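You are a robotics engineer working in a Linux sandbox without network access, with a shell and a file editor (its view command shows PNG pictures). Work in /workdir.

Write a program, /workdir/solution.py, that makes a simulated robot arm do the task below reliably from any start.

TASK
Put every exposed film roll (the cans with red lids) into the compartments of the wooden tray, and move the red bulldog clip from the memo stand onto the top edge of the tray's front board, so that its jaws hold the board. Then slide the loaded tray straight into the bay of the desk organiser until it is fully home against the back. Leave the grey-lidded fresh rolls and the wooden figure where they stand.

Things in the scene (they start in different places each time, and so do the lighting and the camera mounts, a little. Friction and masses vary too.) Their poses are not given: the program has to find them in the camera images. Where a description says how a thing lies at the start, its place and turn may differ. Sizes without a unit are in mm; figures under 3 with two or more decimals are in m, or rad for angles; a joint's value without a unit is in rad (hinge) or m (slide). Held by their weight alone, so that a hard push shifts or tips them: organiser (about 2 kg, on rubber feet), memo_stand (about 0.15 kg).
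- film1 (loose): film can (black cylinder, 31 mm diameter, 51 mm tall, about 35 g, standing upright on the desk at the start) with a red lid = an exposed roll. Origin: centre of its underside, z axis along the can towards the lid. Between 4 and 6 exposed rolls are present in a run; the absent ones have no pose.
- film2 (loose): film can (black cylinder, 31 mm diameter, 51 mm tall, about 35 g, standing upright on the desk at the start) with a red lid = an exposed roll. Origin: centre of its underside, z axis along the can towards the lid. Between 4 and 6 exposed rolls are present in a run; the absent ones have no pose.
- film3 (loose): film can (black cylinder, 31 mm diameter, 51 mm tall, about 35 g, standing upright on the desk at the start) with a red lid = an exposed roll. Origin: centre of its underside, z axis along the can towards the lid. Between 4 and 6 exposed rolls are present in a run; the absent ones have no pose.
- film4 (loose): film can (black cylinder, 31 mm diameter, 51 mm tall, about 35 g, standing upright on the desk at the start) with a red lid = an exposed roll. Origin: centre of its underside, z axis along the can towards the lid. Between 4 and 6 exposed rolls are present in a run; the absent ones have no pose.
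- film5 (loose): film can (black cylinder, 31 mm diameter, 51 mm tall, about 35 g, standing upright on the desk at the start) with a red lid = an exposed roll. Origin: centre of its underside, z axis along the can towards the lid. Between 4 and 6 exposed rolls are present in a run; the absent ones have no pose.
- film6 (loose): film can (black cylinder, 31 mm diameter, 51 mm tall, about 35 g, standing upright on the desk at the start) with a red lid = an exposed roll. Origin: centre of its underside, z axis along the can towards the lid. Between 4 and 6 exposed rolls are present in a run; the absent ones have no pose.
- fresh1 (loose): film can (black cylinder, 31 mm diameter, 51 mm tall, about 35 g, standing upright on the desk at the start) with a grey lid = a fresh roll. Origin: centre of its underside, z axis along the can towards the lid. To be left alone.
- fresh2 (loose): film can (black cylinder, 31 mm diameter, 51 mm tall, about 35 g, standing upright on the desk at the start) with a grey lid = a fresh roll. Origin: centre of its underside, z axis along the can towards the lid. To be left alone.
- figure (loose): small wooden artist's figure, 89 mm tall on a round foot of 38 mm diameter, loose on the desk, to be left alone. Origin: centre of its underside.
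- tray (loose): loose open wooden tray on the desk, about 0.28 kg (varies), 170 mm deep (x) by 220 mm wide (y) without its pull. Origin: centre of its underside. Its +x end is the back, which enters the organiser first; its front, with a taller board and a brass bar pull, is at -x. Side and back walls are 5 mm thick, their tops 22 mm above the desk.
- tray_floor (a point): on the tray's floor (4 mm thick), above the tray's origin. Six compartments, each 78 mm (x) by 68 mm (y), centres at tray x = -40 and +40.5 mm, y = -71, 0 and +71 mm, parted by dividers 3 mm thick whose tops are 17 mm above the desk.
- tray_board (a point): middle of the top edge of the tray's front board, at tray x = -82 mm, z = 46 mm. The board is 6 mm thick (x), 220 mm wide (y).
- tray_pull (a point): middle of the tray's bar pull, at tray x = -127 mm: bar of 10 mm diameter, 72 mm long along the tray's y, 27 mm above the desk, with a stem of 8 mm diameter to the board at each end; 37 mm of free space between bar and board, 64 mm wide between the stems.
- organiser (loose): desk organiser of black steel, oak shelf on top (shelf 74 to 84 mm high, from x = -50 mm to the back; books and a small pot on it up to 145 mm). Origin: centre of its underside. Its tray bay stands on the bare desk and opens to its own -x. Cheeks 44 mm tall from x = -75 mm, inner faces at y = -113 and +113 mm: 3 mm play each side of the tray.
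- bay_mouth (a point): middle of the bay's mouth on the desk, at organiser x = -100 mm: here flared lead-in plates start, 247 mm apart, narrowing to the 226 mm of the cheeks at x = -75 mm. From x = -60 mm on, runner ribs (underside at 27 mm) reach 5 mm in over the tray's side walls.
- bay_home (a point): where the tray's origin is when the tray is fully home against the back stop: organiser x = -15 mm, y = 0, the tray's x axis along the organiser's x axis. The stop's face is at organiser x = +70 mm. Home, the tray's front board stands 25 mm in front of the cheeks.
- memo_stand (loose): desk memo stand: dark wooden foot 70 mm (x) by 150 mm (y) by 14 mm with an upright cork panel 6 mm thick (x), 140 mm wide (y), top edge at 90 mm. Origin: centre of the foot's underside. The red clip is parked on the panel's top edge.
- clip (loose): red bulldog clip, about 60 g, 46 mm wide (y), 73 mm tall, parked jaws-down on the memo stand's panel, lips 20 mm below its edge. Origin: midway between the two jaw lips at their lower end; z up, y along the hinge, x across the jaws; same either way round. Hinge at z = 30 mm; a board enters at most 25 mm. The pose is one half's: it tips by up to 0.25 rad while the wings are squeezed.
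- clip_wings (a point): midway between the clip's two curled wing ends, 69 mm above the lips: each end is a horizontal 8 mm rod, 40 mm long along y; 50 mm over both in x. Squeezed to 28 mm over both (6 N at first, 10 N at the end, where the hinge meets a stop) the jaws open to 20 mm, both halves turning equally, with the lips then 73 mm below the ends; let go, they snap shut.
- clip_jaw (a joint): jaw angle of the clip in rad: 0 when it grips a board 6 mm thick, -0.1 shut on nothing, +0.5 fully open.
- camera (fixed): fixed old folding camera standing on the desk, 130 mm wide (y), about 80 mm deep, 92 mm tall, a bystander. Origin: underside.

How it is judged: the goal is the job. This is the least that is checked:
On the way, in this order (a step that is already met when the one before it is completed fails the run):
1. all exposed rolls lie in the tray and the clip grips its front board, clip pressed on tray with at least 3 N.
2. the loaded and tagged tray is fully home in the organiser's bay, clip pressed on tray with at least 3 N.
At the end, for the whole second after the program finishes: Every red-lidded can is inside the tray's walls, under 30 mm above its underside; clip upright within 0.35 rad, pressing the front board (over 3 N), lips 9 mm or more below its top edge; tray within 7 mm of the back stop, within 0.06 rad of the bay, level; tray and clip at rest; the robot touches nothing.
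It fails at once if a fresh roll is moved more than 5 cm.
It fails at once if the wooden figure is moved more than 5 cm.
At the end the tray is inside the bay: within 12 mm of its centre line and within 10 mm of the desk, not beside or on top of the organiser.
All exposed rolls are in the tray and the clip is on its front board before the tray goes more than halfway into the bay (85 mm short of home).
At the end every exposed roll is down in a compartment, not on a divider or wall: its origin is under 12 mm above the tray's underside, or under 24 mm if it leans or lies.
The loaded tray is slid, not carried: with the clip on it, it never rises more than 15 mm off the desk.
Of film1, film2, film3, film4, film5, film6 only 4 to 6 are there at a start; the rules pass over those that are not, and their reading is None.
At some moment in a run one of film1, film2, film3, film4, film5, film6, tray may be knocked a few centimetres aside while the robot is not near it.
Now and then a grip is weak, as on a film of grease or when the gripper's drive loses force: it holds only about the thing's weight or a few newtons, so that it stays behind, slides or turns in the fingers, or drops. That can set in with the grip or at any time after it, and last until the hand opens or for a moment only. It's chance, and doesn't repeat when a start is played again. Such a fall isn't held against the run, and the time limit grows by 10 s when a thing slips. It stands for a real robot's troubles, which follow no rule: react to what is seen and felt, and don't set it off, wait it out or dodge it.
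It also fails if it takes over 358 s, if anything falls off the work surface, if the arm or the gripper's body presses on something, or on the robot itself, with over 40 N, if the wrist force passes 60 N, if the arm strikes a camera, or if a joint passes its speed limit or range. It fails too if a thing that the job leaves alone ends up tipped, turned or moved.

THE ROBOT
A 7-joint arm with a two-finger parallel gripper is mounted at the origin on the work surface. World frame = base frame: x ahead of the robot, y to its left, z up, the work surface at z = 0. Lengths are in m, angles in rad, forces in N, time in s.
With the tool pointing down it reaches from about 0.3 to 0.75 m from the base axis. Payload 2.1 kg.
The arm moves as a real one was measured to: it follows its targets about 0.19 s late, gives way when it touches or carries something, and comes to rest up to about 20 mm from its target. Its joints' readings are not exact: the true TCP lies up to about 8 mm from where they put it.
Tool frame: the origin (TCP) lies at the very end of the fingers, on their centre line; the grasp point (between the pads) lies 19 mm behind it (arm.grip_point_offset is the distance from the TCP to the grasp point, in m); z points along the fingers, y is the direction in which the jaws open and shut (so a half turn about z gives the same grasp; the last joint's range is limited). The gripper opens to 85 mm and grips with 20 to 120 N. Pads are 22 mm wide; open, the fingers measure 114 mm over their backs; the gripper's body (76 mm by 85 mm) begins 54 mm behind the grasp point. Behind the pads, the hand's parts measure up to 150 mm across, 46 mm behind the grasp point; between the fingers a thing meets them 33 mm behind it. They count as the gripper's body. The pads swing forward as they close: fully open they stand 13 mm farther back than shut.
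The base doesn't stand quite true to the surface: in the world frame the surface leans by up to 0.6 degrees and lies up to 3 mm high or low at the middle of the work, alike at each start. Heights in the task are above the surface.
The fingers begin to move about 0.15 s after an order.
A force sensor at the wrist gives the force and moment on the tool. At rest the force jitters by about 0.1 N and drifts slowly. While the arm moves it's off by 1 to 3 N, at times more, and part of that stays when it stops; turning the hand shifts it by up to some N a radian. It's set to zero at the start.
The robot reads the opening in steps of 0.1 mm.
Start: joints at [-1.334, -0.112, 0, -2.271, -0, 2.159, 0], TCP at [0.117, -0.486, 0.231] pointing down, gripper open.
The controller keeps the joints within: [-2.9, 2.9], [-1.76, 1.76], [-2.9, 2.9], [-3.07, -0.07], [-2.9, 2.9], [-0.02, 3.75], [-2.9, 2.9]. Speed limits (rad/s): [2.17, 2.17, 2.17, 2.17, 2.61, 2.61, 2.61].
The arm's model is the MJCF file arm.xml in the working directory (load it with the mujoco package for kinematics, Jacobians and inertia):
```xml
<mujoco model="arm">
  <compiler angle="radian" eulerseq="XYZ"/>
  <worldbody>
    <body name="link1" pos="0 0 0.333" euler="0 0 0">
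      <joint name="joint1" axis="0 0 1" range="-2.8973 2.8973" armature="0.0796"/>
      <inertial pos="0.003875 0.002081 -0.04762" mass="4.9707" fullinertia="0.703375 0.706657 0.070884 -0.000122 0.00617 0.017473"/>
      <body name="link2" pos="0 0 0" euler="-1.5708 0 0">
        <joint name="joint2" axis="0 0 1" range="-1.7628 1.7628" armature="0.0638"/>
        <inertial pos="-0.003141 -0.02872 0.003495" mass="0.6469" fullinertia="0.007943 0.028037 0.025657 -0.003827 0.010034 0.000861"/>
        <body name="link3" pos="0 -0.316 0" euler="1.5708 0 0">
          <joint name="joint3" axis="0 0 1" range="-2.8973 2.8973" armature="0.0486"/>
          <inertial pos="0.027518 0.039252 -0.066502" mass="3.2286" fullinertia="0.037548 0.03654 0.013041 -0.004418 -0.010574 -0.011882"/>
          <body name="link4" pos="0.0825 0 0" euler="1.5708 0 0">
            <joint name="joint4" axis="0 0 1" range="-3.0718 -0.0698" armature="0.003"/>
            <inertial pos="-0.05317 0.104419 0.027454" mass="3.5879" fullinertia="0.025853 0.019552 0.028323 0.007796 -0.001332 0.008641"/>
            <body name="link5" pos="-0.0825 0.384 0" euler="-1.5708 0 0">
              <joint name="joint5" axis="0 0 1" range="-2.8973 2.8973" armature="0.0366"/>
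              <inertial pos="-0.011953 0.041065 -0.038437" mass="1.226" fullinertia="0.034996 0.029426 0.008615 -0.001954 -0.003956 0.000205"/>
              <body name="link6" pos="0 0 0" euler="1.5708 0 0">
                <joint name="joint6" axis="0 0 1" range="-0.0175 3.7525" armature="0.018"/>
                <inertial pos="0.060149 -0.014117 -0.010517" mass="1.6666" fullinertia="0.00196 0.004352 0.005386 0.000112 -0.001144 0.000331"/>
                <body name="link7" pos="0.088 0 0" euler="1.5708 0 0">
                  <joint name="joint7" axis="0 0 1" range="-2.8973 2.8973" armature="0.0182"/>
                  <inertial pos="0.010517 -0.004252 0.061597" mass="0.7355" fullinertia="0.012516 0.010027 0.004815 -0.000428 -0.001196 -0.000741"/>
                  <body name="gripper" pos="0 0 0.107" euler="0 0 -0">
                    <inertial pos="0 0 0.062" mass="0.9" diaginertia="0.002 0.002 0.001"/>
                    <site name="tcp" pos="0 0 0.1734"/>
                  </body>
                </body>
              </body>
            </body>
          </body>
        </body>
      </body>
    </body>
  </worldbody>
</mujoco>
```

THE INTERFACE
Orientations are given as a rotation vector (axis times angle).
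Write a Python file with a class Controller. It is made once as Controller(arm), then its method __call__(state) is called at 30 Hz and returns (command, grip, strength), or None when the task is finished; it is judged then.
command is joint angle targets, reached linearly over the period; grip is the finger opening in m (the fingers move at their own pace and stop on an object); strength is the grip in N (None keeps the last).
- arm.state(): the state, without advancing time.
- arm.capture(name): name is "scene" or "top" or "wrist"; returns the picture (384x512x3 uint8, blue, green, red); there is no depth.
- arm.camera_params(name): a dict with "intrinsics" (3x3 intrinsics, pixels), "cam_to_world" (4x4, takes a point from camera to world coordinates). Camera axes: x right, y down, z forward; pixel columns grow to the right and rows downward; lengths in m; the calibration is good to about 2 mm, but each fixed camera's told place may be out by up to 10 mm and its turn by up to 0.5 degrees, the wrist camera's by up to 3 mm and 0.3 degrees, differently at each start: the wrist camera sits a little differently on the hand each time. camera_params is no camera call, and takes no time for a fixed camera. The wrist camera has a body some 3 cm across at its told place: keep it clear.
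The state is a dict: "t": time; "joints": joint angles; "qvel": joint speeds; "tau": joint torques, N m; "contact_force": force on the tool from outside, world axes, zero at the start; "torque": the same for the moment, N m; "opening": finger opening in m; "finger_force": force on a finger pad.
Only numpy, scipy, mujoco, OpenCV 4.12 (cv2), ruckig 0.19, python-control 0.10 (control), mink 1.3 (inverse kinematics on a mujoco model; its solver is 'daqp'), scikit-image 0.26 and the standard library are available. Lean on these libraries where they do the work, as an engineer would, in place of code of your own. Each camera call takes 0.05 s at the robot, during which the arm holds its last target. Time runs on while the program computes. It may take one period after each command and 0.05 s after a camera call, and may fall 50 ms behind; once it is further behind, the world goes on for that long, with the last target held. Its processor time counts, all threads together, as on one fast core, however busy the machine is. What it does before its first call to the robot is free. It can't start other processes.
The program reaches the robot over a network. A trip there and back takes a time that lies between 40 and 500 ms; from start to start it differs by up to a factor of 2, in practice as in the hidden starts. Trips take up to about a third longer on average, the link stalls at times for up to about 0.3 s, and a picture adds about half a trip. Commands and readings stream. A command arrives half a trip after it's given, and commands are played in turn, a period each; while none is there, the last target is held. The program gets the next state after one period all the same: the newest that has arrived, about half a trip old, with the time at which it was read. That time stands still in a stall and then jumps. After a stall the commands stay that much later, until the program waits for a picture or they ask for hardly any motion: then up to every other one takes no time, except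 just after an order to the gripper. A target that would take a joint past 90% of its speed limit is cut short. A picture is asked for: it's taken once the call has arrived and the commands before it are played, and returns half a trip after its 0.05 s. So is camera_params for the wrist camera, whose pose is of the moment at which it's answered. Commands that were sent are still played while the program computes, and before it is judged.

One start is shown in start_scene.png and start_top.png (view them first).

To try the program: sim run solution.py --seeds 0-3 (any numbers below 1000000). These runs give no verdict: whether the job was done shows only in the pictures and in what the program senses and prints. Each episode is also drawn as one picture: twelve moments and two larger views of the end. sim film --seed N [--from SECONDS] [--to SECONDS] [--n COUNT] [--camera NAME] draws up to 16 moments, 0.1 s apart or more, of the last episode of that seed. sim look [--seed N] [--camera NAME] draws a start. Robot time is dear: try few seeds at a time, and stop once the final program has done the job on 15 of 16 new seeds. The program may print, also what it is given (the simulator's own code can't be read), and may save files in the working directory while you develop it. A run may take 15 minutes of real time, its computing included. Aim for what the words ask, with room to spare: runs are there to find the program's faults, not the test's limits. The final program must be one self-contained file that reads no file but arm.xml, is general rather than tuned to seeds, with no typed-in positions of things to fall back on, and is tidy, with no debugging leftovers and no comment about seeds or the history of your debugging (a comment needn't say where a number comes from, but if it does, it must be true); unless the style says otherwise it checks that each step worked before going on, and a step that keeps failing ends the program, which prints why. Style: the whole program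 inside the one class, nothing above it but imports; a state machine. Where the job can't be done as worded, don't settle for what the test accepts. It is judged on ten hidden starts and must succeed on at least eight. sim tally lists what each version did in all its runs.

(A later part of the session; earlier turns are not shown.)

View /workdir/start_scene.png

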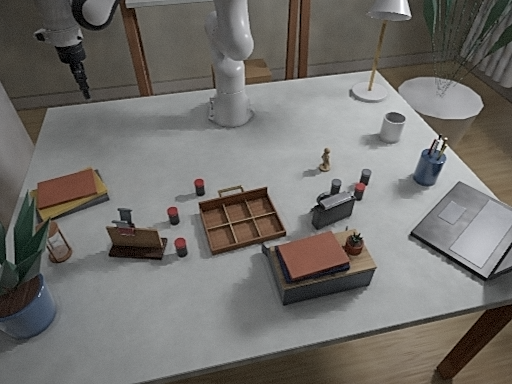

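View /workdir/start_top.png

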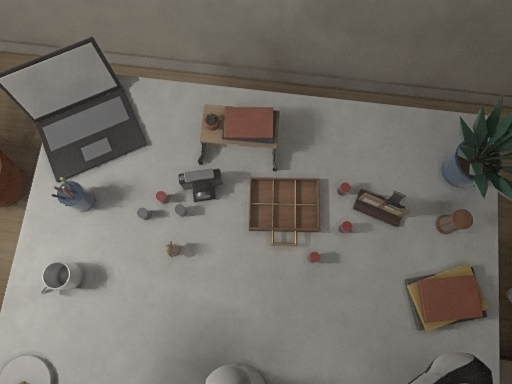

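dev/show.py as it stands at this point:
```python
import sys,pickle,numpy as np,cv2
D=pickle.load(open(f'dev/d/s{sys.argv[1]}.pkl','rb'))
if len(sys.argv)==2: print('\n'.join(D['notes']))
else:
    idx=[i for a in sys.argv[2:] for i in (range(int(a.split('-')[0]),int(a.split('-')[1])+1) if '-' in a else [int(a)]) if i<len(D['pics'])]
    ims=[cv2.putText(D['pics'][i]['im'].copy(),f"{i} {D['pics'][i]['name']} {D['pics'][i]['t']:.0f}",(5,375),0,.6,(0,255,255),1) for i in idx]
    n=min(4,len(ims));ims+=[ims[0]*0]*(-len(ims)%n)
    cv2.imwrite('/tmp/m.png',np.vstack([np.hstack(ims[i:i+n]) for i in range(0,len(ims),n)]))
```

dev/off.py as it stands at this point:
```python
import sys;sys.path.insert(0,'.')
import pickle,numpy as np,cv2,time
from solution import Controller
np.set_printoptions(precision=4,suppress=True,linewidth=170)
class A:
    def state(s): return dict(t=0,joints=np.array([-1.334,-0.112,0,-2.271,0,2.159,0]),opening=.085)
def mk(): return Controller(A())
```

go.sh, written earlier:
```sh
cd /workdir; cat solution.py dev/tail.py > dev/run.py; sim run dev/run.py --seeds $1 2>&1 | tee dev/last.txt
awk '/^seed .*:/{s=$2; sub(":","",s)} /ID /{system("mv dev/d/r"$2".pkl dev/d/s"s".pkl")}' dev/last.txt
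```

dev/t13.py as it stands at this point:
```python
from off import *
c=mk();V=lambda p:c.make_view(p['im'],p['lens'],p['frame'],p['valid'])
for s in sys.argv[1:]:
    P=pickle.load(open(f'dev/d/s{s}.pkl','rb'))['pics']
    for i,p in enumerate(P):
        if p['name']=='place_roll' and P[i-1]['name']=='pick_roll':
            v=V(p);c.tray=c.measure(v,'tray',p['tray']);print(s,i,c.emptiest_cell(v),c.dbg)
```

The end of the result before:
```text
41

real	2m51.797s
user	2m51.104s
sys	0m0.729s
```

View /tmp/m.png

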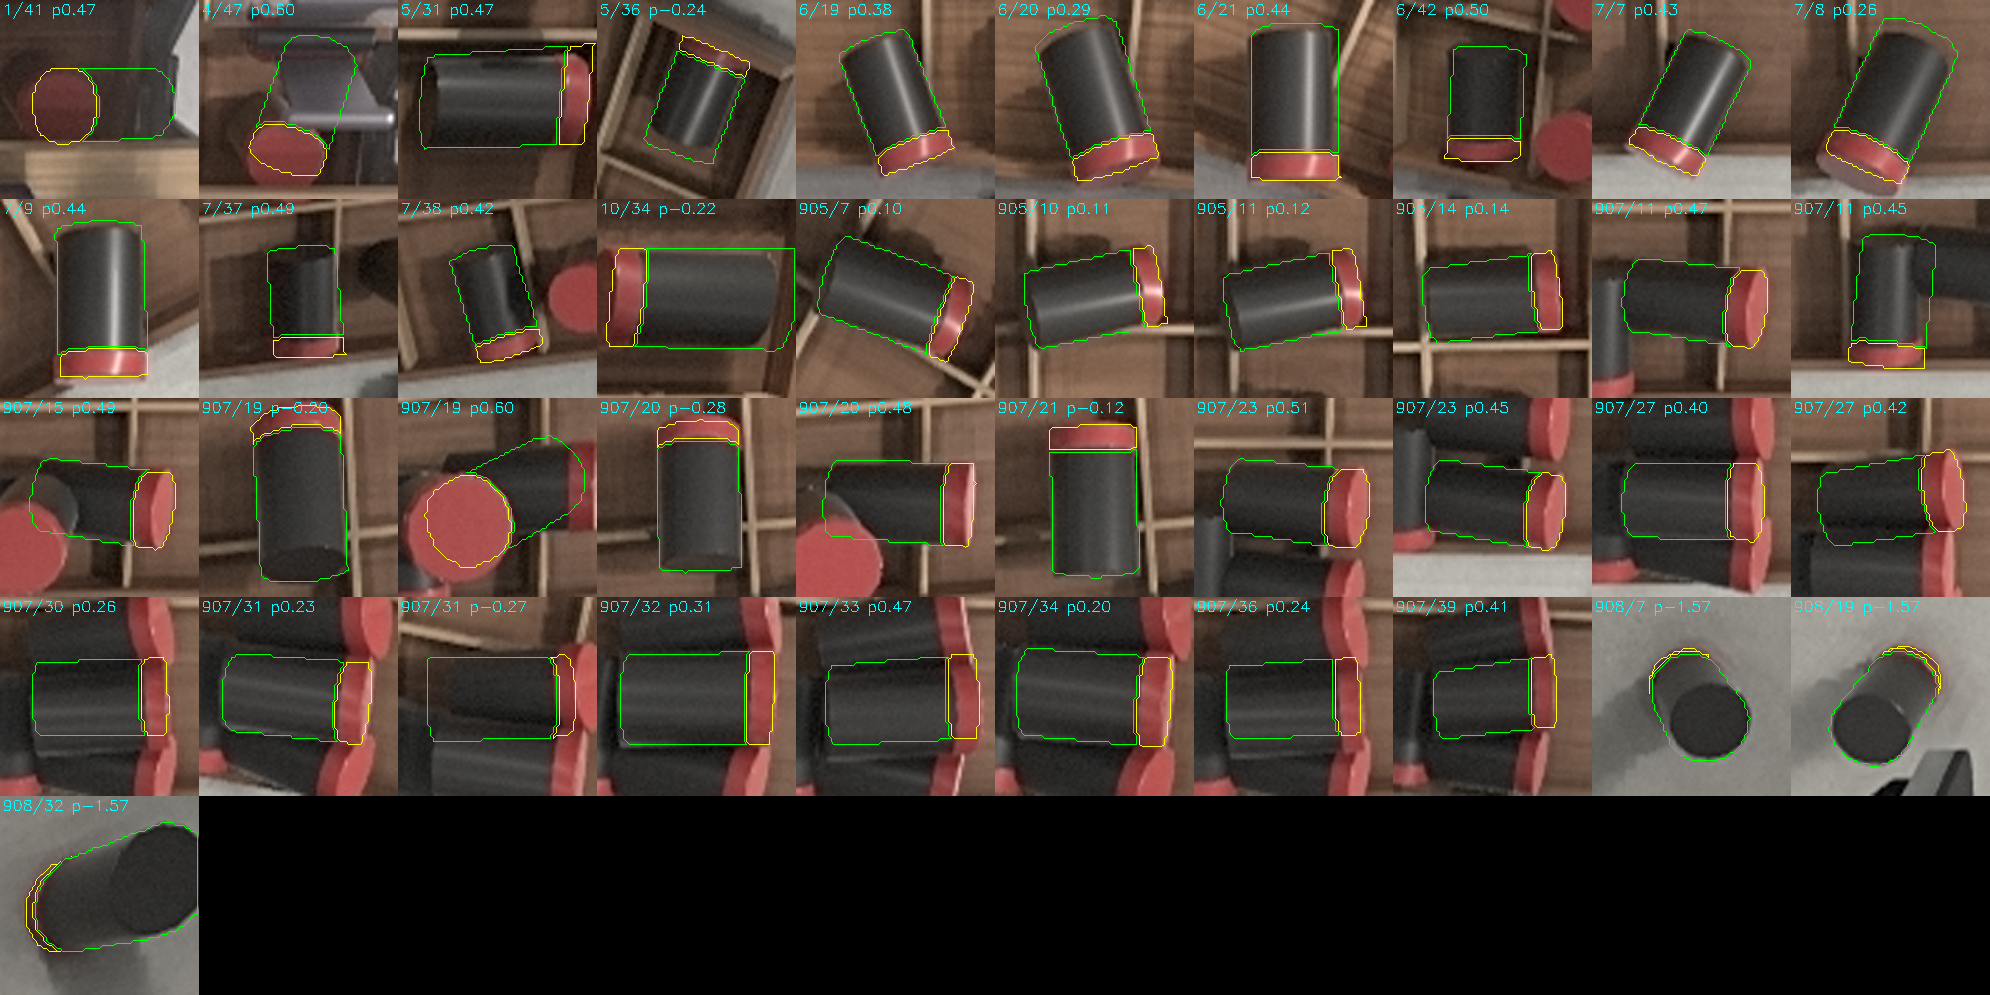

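```bash
cd /workdir && awk 'length>120{print FNR": "$0}' solution.py; python -m pyflakes solution.py 2>&1 | head; for f in $(grep -oP '^    def \K\w+' solution.py); do n=$(grep -c "\b$f\b" solution.py); [ $n -lt 2 ] && echo unused $f; done; for f in $(grep -oP '^    \K[A-Z_, ]+(?= =)' solution.py | tr -d ','); do n=$(grep -c "\b$f\b" solution.py); [ $n -lt 2 ] && echo unused $f; done
```

```bash
cd /workdir && sh dev/go.sh 13,14,20,36
```

```text
467:         self.tray[:2] = self.compose(self.organiser, (self.HOME_X - gap, self.relative(self.organiser, self.tray)[1], 0, 0))[:2]
875:             used = (np.abs(inward) > 0.9) & (self.sample(view.valid, lines).min(axis=1) > 0.99) & (rise.max(axis=1) > 0.03)
882:                 return np.r_[gaps.sum(axis=1), (candidate - pose) * (30, 30, 0, 5), np.full(8, (candidate[2] - near[2]) / 0.015)]
977:         rims = self.project(view, self.to_world(roll.pose, circle + np.multiply.outer((-half, rim, half), axis)[:, None]))
1019:             return moved(optimize.minimize(lambda change: -merit(moved(change)), np.zeros(4), method="Nelder-Mead", options={
1025:             lying = sorted((guess(yaw, pitch) for yaw in np.arange(-np.pi, np.pi, 0.35) for pitch in (-0.3, 0, 0.3)), key=merit)
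1032:         patch[np.clip(rows + corner[1], 0, patch.shape[0] - 1), np.clip(columns + corner[0], 0, patch.shape[1] - 1)] = False
1057:             inner, outer = (cv2.warpAffine(tone, np.float32([(1, 0, r * np.cos(angle)), (0, 1, r * np.sin(angle))]), shape)
1062:         even = (square - mean ** 2 < 0.04 ** 2) & (values[0] < value) & (value < values[1]) & (tints[0] < tint) & (tint < tints[1])
unused __init__
unused __call__
unused in_sight
```

```text
seed 13: ran (131.06 s, 4.83 s of it while the program computed)
  peaks (forces smoothed over 0.04 s; joint_speed as a share of its limit): {'wrist_N': 7.55, 'joint_speed': 0.55}
  printed:
    ID 8f230540
       8.2 s  survey: 4 exposed rolls to load
      29.0 s  place_roll: 1 in the tray
      49.9 s  place_roll: 2 in the tray
      71.9 s  place_roll: 3 in the tray
      85.1 s  pick_roll: the fingers caught more than the roll
     100.9 s  pick_roll: the fingers caught more than the roll
     113.3 s  pick_roll: the fingers caught more than the roll
     129.1 s  pick_roll: giving up: the fingers caught more than the roll
seed 14: ran (205.86 s, 2.94 s of it while the program computed)
  peaks (forces smoothed over 0.04 s; joint_speed as a share of its limit): {'wrist_N': 9.85, 'joint_speed': 0.57}
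  printed:
    ID 5c4f412b
       8.3 s  survey: 5 exposed rolls to load
      29.0 s  place_roll: 1 in the tray
      50.1 s  place_roll: 2 in the tray
      71.8 s  place_roll: 3 in the tray
      93.5 s  place_roll: 4 in the tray
     114.3 s  place_roll: 5 in the tray
     148.4 s  check_clip: the clip is on the front board
     151.2 s  check_lane: the tray is 26.5 mm and 0.165 rad off the bay's line
     175.0 s  check_lane: the tray is -0.0 mm and 0.001 rad off the bay's line
     201.2 s  check_home: the tray is 3.1 mm from the back stop
     203.9 s  check_home: done
seed 20: ran (140.05 s, 2.19 s of it while the program computed)
  peaks (forces smoothed over 0.04 s; joint_speed as a share of its limit): {'wrist_N': 6.58, 'joint_speed': 0.61}
  printed:
    ID 8fcc6547
       8.9 s  survey: 4 exposed rolls to load
      30.7 s  place_roll: 1 in the tray
      52.3 s  place_roll: 2 in the tray
      74.8 s  place_roll: 3 in the tray
      96.4 s  place_roll: 4 in the tray
     127.9 s  check_clip: the clip is on the front board
     130.6 s  check_lane: the tray is -261.7 mm and -0.011 rad off the bay's line
     138.1 s  line_up: giving up: something stands in the lane in front of the bay, so the tray cannot slide in
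seed 36: ran (272.12 s, 3.3 s of it while the program computed)
  peaks (forces smoothed over 0.04 s; joint_speed as a share of its limit): {'wrist_N': 16.39, 'joint_speed': 0.66}
  printed:
    ID 6844e395
       8.1 s  survey: 5 exposed rolls to load
      28.5 s  place_roll: 1 in the tray
      48.8 s  place_roll: 2 in the tray
      70.7 s  place_roll: 3 in the tray
      92.8 s  place_roll: 4 in the tray
     114.2 s  place_roll: 5 in the tray
     150.5 s  check_clip: the clip is on the front board
     153.2 s  check_lane: the tray is -8.2 mm and 0.398 rad off the bay's line
     178.4 s  check_lane: the tray is -1.2 mm and -0.004 rad off the bay's line
     205.1 s  check_home: the tray is 7.4 mm from the back stop
     205.1 s  check_home: the tray is not home
     226.8 s  check_home: the tray is 3.5 mm from the back stop
     226.8 s  check_home: the tray is not home
     248.3 s  check_home: the tray is 4.1 mm from the back stop
     248.3 s  check_home: the tray is not home
     270.1 s  check_home: the tray is 3.5 mm from the back stop
     270.1 s  check_home: giving up: the tray is not home
seed 13 drawn, picture: /workdir/pics/film_27_13.png
seed 14 drawn, picture: /workdir/pics/film_27_14.png
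seed 20 drawn, picture: /workdir/pics/film_27_20.png
seed 36 drawn, picture: /workdir/pics/film_27_36.png
4 run
```

```bash
cd /workdir && python dev/show.py 13 | awk '$1>68'; echo; python dev/show.py 36 | awk '$1>178'; echo; python dev/show.py 14 | awk '$1>175'; python dev/show.py 13 17-20; cp /tmp/m.png /tmp/m1.png; python dev/show.py 36 39-42; python -c "
import cv2,numpy as np
cv2.imwrite('/tmp/m.png',np.vstack([cv2.imread('/tmp/m1.png'),cv2.imread('/tmp/m.png')]))"; python dev/pl.py 36 186 248; cat dev/pl.py
```

View /tmp/m.png

View /tmp/p.png

```text
68.4 [15] place_roll feel True [-0.0004 -0.0002  0.0107  0.0022]
69.1 [15] place_roll grip (0.043,) 0.0431 0.0
71.9 [16] place_roll tray [0.5578 0.0369 0.0054 0.036 ]
71.9 [16] place_roll rolls [([0.601, -0.034, 0.0], 1.57, True), ([0.598, 0.108, 0.0], 1.57, True), ([0.622, 0.061, 1.318], 0.43, False)]
73.8 [17] find_roll rolls [([0.6, -0.033, 0.0], 1.57, True), ([0.597, 0.109, 0.0], 1.57, True), ([0.622, 0.062, 1.314], 0.44, False)]
73.8 [17] pick_roll yaw [-0.2569  0.051 ]
75.6 [18] pick_roll rolls [([0.598, 0.109, 0.0], 1.57, True), ([0.622, 0.062, 1.298], 0.46, False), ([0.601, -0.033, 0.0], 1.57, True)]
81.0 [18] pick_roll feel False [-0.001  -0.001   0.0016  0.0001]
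81.7 [18] pick_roll grip (0.0, 40.0, None) 0.0544 39.9
82.2 [18] pick_roll grip (0.063,) 0.063 0.0
85.1 [19] pick_roll tray [0.5584 0.0373 0.0047 0.0374]
85.1 [19] pick_roll rolls [([0.602, -0.034, 0.0], 1.57, True), ([0.598, 0.108, 0.0], 1.57, True), ([0.623, 0.058, 1.324], 0.4, False)]
86.9 [20] find_roll rolls [([0.601, -0.033, 0.0], 1.57, True), ([0.598, 0.109, 0.0], 1.57, True), ([0.623, 0.06, 1.318], 0.4, False)]
86.9 [20] pick_roll yaw [1.3181 0.031 ]
89.5 [21] pick_roll rolls [([0.601, -0.034, 0.0], 1.57, True), ([0.623, 0.058, 1.349], 0.42, False)]
94.3 [21] pick_roll feel False [-0.0007  0.0006  0.0012 -0.0002]
94.9 [21] pick_roll grip (0.0, 40.0, None) 0.0295 40.2
97.5 [21] pick_roll grip (0.043,) 0.0431 0.0
100.9 [22] pick_roll tray [0.5603 0.0386 0.005  0.0326]
100.9 [22] pick_roll rolls [([0.603, -0.033, 0.0], 1.57, True), ([0.6, 0.109, 0.0], 1.57, True), ([0.624, 0.057, 1.347], 0.37, False)]
102.9 [23] find_roll rolls [([0.602, -0.032, 0.0], 1.57, True), ([0.599, 0.11, 0.0], 1.57, True), ([0.624, 0.058, 1.35], 0.37, False)]
102.9 [23] pick_roll yaw [-0.2211  0.051 ]
104.7 [24] pick_roll rolls [([0.6, 0.11, 0.0], 1.57, True), ([0.624, 0.059, 1.333], 0.37, False), ([0.603, -0.032, 0.0], 1.57, True)]
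109.5 [24] pick_roll feel False [ 0.0001 -0.0008  0.0018  0.0011]
110.1 [24] pick_roll grip (0.0, 40.0, None) 0.0534 39.9
110.6 [24] pick_roll grip (0.063,) 0.063 0.0
113.3 [25] pick_roll tray [0.5606 0.0387 0.0049 0.0354]
113.3 [25] pick_roll rolls [([0.604, -0.033, 0.0], 1.57, True), ([0.6, 0.11, 0.0], 1.57, True), ([0.624, 0.055, 1.326], 0.35, False)]
115.1 [26] find_roll rolls [([0.603, -0.032, 0.0], 1.57, True), ([0.6, 0.111, 0.0], 1.57, True), ([0.624, 0.057, 1.327], 0.35, False)]
115.1 [26] pick_roll yaw [1.3272 0.031 ]
117.7 [27] pick_roll rolls [([0.603, -0.033, 0.0], 1.57, True), ([0.625, 0.055, 1.339], 0.39, False)]
122.5 [27] pick_roll feel False [-0.0007  0.0006  0.0015 -0.0004]
123.1 [27] pick_roll grip (0.0, 40.0, None) 0.0294 40.0
125.7 [27] pick_roll grip (0.043,) 0.0431 0.0
129.1 [28] pick_roll tray [0.5628 0.0398 0.0051 0.027 ]
129.1 [28] pick_roll rolls [([0.605, -0.032, 0.0], 1.57, True), ([0.602, 0.111, 0.0], 1.57, True), ([0.626, 0.054, 1.338], 0.34, False)]

 [-0.2069 -0.0042  0.      0.2001]
 [-0.202  -0.      0.      0.    ]]
178.4 [37] check_lane tray [ 0.5543  0.0444  0.0026 -0.0421]
178.4 [37] check_lane rolls [([0.519, 0.044, 0.0], 1.57, True), ([0.526, 0.113, 0.0], 1.57, True), ([0.572, 0.03, 0.0], 1.57, True), ([0.599, 0.11, 0.0], 1.57, True), ([0.594, -0.031, 0.0], 1.57, True)]
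184.9 [37] push_home feel False [-0.0007 -0.0001  0.0003  0.0003]
186.1 [37] push_home grip (0.0, 110.0, 0.05) 0.0064 107.7
186.4 [37] push_home feel False [-0.0075 -0.0005  0.0027 -0.0036]
189.8 [37] push_home feel False [-0.0091  0.001   0.0021 -0.0037]
192.6 [37] push_home feel False [-0.013   0.0011  0.0019 -0.0039]
193.1 [37] push_home feel False [-0.0015  0.0005  0.0078 -0.004 ]
195.9 [37] push_home feel False [-0.008   0.001   0.0006 -0.0042]
198.2 [37] push_home feel True [-0.0348  0.0011  0.0006 -0.0019]
200.4 [37] push_home grip (0.03,) 0.03 0.0
211.6 [38] push_home feel False [-0.0008 -0.0007  0.0012  0.0002]
212.7 [38] push_home grip (0.0, 110.0, 0.05) 0.0063 107.8
213.6 [38] push_home feel False [ 0.0092 -0.0009  0.0034 -0.0009]
214.1 [38] push_home feel False [ 0.0039 -0.0002  0.011   0.    ]
216.9 [38] push_home feel False [-0.009   0.0011  0.0099 -0.0032]
219.9 [38] push_home feel True [-0.0314  0.0014  0.0099 -0.0028]
222.2 [38] push_home grip (0.03,) 0.03 0.0
232.8 [39] push_home feel False [-0.0007 -0.0002  0.001   0.0014]
234.1 [39] push_home grip (0.0, 110.0, 0.05) 0.0062 107.8
235.0 [39] push_home feel False [ 0.0161 -0.0008  0.004  -0.0033]
235.6 [39] push_home feel False [ 0.0042 -0.0002  0.0132 -0.0008]
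238.4 [39] push_home feel False [-0.0112  0.0011  0.0125 -0.002 ]
241.3 [39] push_home feel True [-0.0321  0.0021  0.0125 -0.0051]
243.6 [39] push_home grip (0.03,) 0.03 0.0
254.3 [40] push_home feel False [-0.0002 -0.0004  0.0011  0.0017]
255.5 [40] push_home grip (0.0, 110.0, 0.05) 0.0062 107.8
256.4 [40] push_home feel False [ 0.011  -0.0004  0.0043 -0.0046]
257.1 [40] push_home feel False [ 0.0042 -0.0002  0.014  -0.0032]
259.9 [40] push_home feel False [-0.0099  0.0005  0.014  -0.0018]
263.0 [40] push_home feel True [-0.0315  0.001   0.0141 -0.0045]
265.3 [40] push_home grip (0.03,) 0.03 0.0

 [-0.2064  0.0133  0.      0.    ]
 [-0.202   0.      0.      0.    ]]
181.1 [36] push_home feel False [-0.0005  0.0007  0.     -0.0011]
182.3 [36] push_home grip (0.0, 110.0, 0.05) 0.0062 107.7
182.7 [36] push_home feel False [-0.0062  0.0002  0.0023  0.0011]
185.8 [36] push_home feel False [-0.0071 -0.0006  0.0021  0.0028]
188.7 [36] push_home feel False [-0.01   -0.0007  0.0019  0.0029]
189.2 [36] push_home feel False [-0.0011 -0.0002  0.0079  0.0029]
192.0 [36] push_home feel False [-0.0077 -0.0007  0.0066  0.0017]
194.4 [36] push_home feel True [-0.033  -0.0022  0.0066  0.0002]
196.6 [36] push_home grip (0.03,) 0.03 0.0
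203.9 [38] check_home clip [0.6792 0.0526 0.0507 0.0507] None
import sys,pickle,numpy as np
import matplotlib; matplotlib.use('Agg'); import matplotlib.pyplot as plt
D=pickle.load(open(f'dev/d/s{sys.argv[1]}.pkl','rb'));a,b=map(float,sys.argv[2:4]);L=[l for l in D['log'] if a<l['t']<b];g=lambda k:np.array([l[k] for l in L]);t=g('t')
f,ax=plt.subplots(5,1,figsize=(18,12),sharex=True)
ax[0].plot(t,g('contact_force'));ax[1].plot(t,(g('p')-g('ref'))*[1,1,1,.1]);ax[1].set_ylim(-.02,.02);ax[2].plot(t,g('p')[:,2]);ax[3].plot(t,g('opening'),t,g('finger_force')/1e3);ax[4].plot(t,g('p')[:,:2])
for x in ax:x.grid()
plt.tight_layout();plt.savefig('/tmp/p.png',dpi=80)
Traceback (most recent call last):
  File "<string>", line 3, in <module>
    cv2.imwrite('/tmp/m.png',np.vstack([cv2.imread('/tmp/m1.png'),cv2.imread('/tmp/m.png')]))
                             ~~~~~~~~~^^^^^^^^^^^^^^^^^^^^^^^^^^^^^^^^^^^^^^^^^^^^^^^^^^^^^^
ValueError: all the input array dimensions except for the concatenation axis must match exactly, but along dimension 1, the array at index 0 has size 2048 and the array at index 1 has size 1536
```

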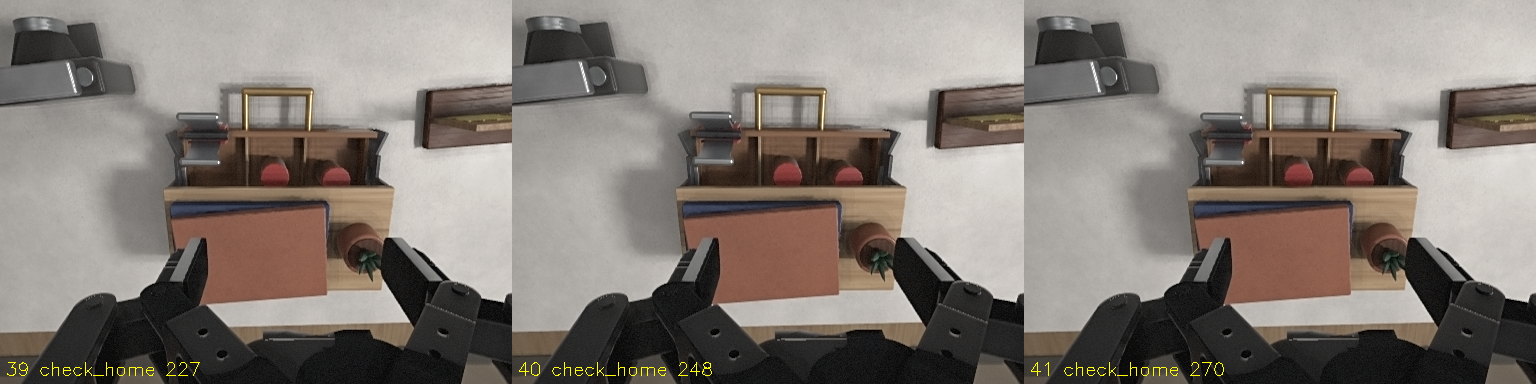

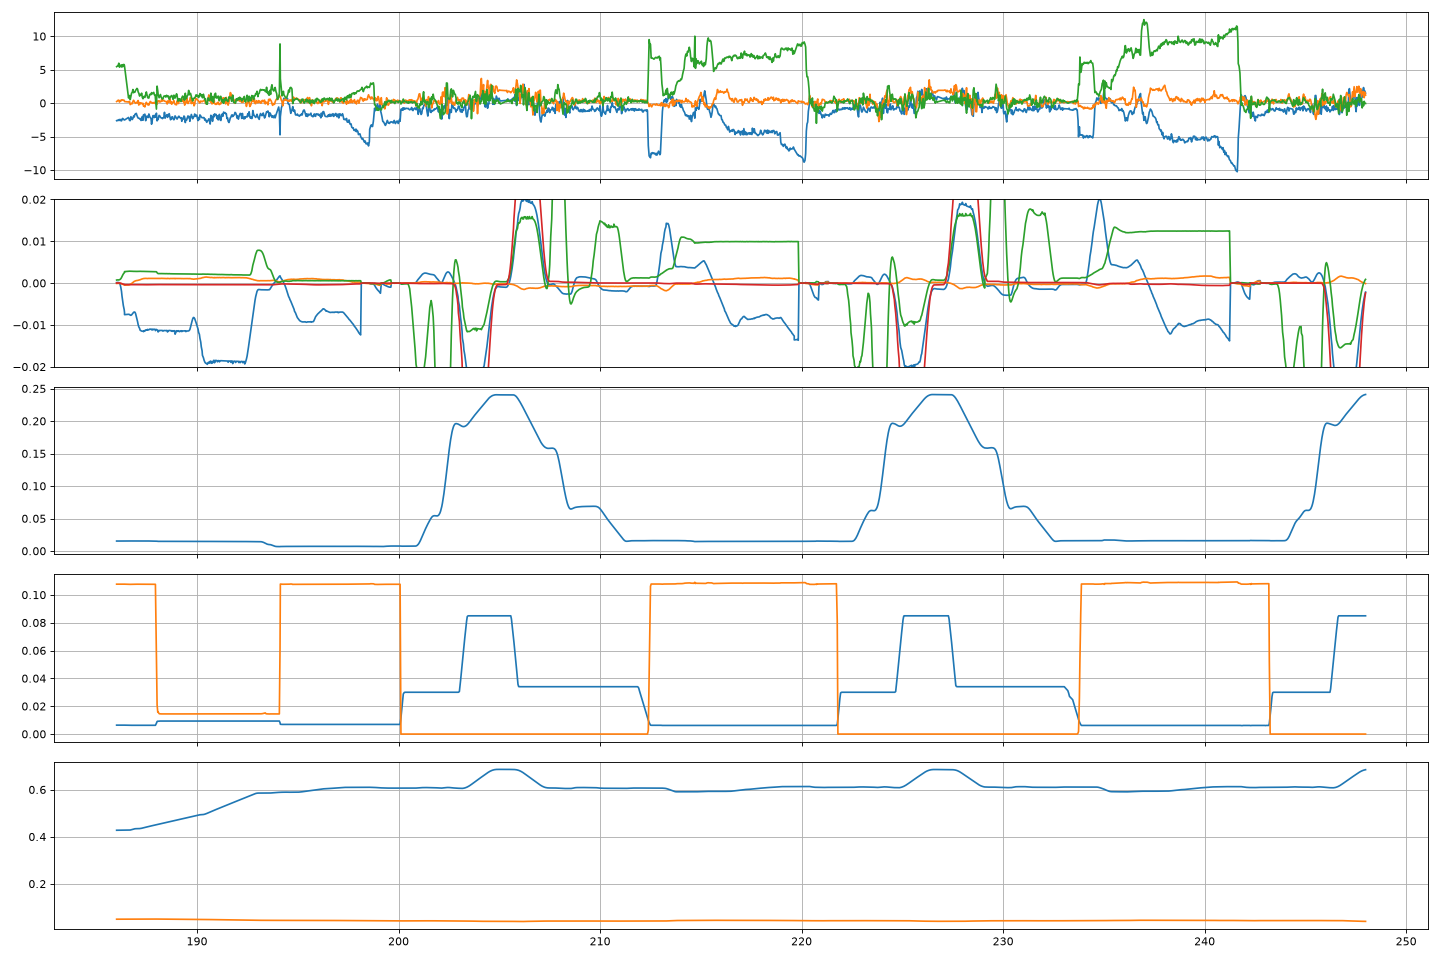

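```bash
cd /workdir && cat > dev/t18.py <<'EOF'
from off import *
c=mk();V=lambda p:c.make_view(p['im'],p['lens'],p['frame'],p['valid']);out=[]
for s in (1,2,5,6,7,10,14,36):
    P=pickle.load(open(f'dev/d/s{s}.pkl','rb'))['pics'];n=0
    for i,p in enumerate(P):
        if p['name']=='check_home' and P[i-1]['name']!='check_home' or p['name']=='check_home' and s in(2,36):
            if p['frame'][2,3]<.28: continue
            n+=1
            if n>2: continue
            c.organiser,c.tray=p['org'],p['tray'];v=V(p);a=c.gap_to_stop(v)
            o=c.measure(v,'organiser',p['org']);c.organiser=o;b=c.gap_to_stop(v)
            print(s,i,round(a*1e3,1),round(b*1e3,1),'org',p['org'],'d',(1e3*c.relative(p['org'],o)).round(1),'trayz',p['tray'][2].round(4))
            pts=c.to_world(o,np.array([[(x,y,.045) for y in np.arange(.135,-.135,-.0002)] for x in np.arange(-.112,-.088,.0002)]).reshape(-1,3))
            u=c.project(v,pts).astype(np.float32).reshape(120,-1,2);im=cv2.remap(p['im'],u[...,0],u[...,1],cv2.INTER_CUBIC)
            im=np.uint8(255*(im/255)**.7);im[60,::8]=(0,255,0);cv2.putText(im,f"{s} {a*1e3:.1f} {b*1e3:.1f}",(560,20),0,.7,(255,255,0));out.append(im)
cv2.imwrite('/tmp/m.png',np.vstack(out))
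EOF
python dev/t18.py
```

View /tmp/m.png

View /tmp/m1.png

```text
1 41 5.8 -31.3 org [0.7701 0.046  0.0028 0.0591] d [-26.7   0.3  -0.3  22.1] trayz 0.0052
Traceback (most recent call last):
  File "/workdir/dev/t18.py", line 14, in <module>
    u=c.project(v,pts).astype(np.float32).reshape(120,-1,2);im=cv2.remap(p['im'],u[...,0],u[...,1],cv2.INTER_CUBIC)
ValueError: cannot reshape array of size 326700 into shape (120,newaxis,2)
```

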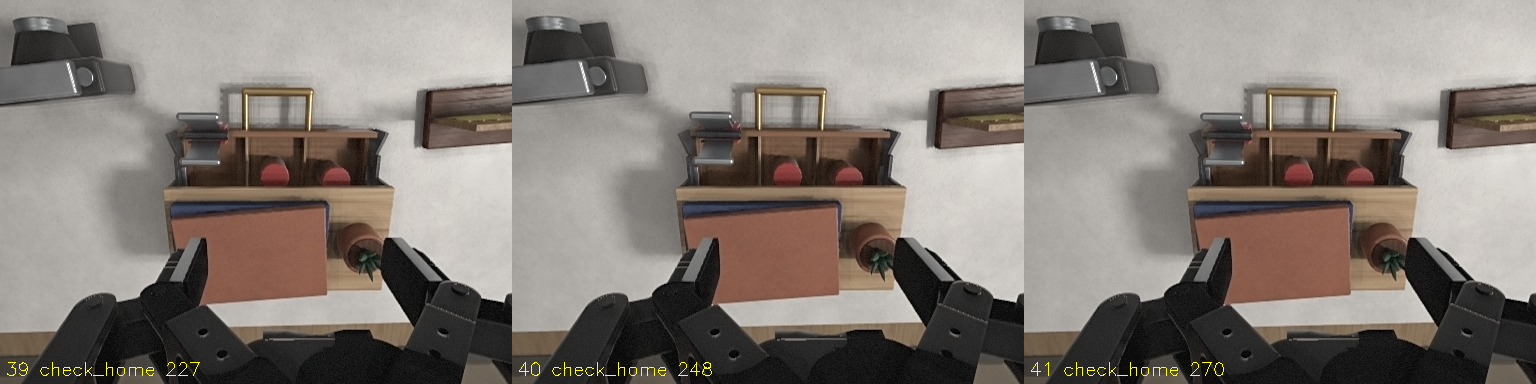

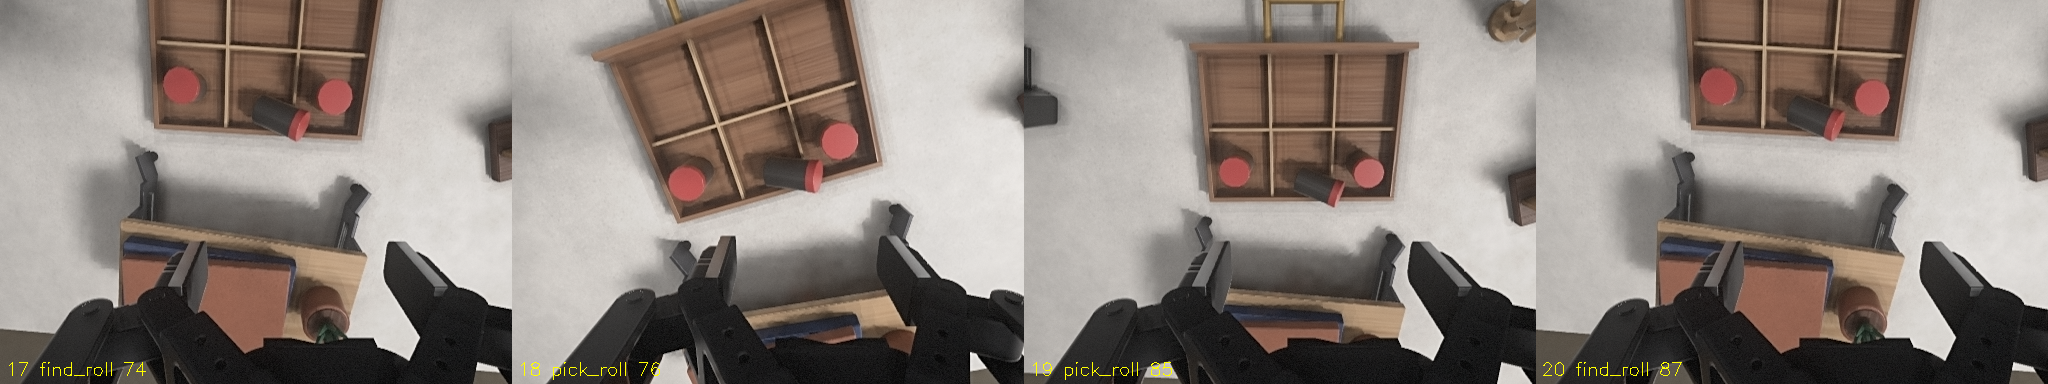

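```bash
cd /workdir && python dev/show.py 13 | awk '$1>20 && $1<72'; python dev/pl.py 13 88 128; sed -i 's/np.arange(-.112,-.088,.0002)/np.linspace(-.112,-.0882,120)/; s/for s in (1,2,5/for s in (5/; s/o=c.measure(v,.organiser.,p\[.org.\])/o=c.measure(v,"organiser",p["org"],False)/' dev/t18.py; python dev/t18.py
```

View /tmp/p.png

View /tmp/m.png

```text
20.7 [7] place_roll tray [0.5577 0.0366 0.0044 0.0352]
20.7 [7] place_roll cell [0.0405 0.    ] 0
25.6 [7] place_roll feel True [-0.0006  0.0005  0.0124 -0.0005]
26.5 [7] place_roll grip (0.043,) 0.0431 0.0
29.0 [8] place_roll tray [0.5574 0.0369 0.0035 0.0355]
29.0 [8] place_roll rolls [([0.597, 0.037, 0.0], 1.57, True)]
31.6 [9] find_roll rolls [([0.529, 0.325, 0.0], 1.57, False)]
31.6 [9] pick_roll yaw [0.9512 0.031 ]
33.5 [10] pick_roll rolls [([0.53, 0.326, 0.0], 1.57, False)]
37.1 [10] pick_roll feel False [ 0.001  -0.0003  0.0001 -0.0021]
37.7 [10] pick_roll grip (0.0, 40.0, None) 0.0298 39.5
42.0 [11] place_roll tray [0.5579 0.037  0.0047 0.0362]
42.0 [11] place_roll cell [0.0405 0.071 ] 0
46.5 [11] place_roll feel True [ 0.0007  0.0002  0.009  -0.0028]
47.1 [11] place_roll grip (0.043,) 0.0431 0.0
49.9 [12] place_roll tray [0.5581 0.0369 0.0051 0.0358]
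49.9 [12] place_roll rolls [([0.598, 0.04, 0.0], 1.57, True), ([0.598, 0.108, 0.0], 1.57, True)]
52.7 [13] find_roll rolls [([0.446, -0.326, 0.0], 1.57, False)]
52.7 [13] pick_roll yaw [0.2183 0.031 ]
54.8 [14] pick_roll rolls [([0.446, -0.327, 0.0], 1.57, False)]
58.8 [14] pick_roll feel False [ 0.0005  0.0008 -0.0006 -0.0013]
59.5 [14] pick_roll grip (0.0, 40.0, None) 0.0297 39.5
63.6 [15] place_roll tray [0.5579 0.0371 0.005  0.0373]
63.6 [15] place_roll cell [ 0.0405 -0.071 ] 0
68.4 [15] place_roll feel True [-0.0004 -0.0002  0.0107  0.0022]
69.1 [15] place_roll grip (0.043,) 0.0431 0.0
71.9 [16] place_roll tray [0.5578 0.0369 0.0054 0.036 ]
71.9 [16] place_roll rolls [([0.601, -0.034, 0.0], 1.57, True), ([0.598, 0.108, 0.0], 1.57, True), ([0.622, 0.061, 1.318], 0.43, False)]
5 39 1.9 2.0 org [ 0.7802  0.0072  0.0001 -0.0743] d [-0.8 -0.2  0.  -8.3] trayz 0.0025
6 45 1.9 1.9 org [ 0.7821  0.0085  0.0033 -0.0427] d [-0.5  0.1 -0.1  0.2] trayz 0.0055
7 41 1.5 1.7 org [ 0.7711  0.036   0.0023 -0.0703] d [ 0.1  0.  -0.1  4.6] trayz 0.0046
10 40 3.3 3.5 org [ 0.7929 -0.0388 -0.0005 -0.0781] d [-0.6 -0.  -0.3 -2.1] trayz 0.0022
14 37 3.1 2.7 org [ 0.7831 -0.0195  0.0018  0.0522] d [-0.9 -0.5 -0.2  6.6] trayz 0.0047
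36 38 7.4 7.3 org [ 0.7569  0.0379 -0.0001 -0.0382] d [-0.6 -0.1  0.  -2.9] trayz 0.0026
36 39 3.5 4.0 org [ 0.7569  0.0379 -0.0001 -0.0382] d [-0.8 -0.2 -0.  -6.9] trayz 0.0026
```

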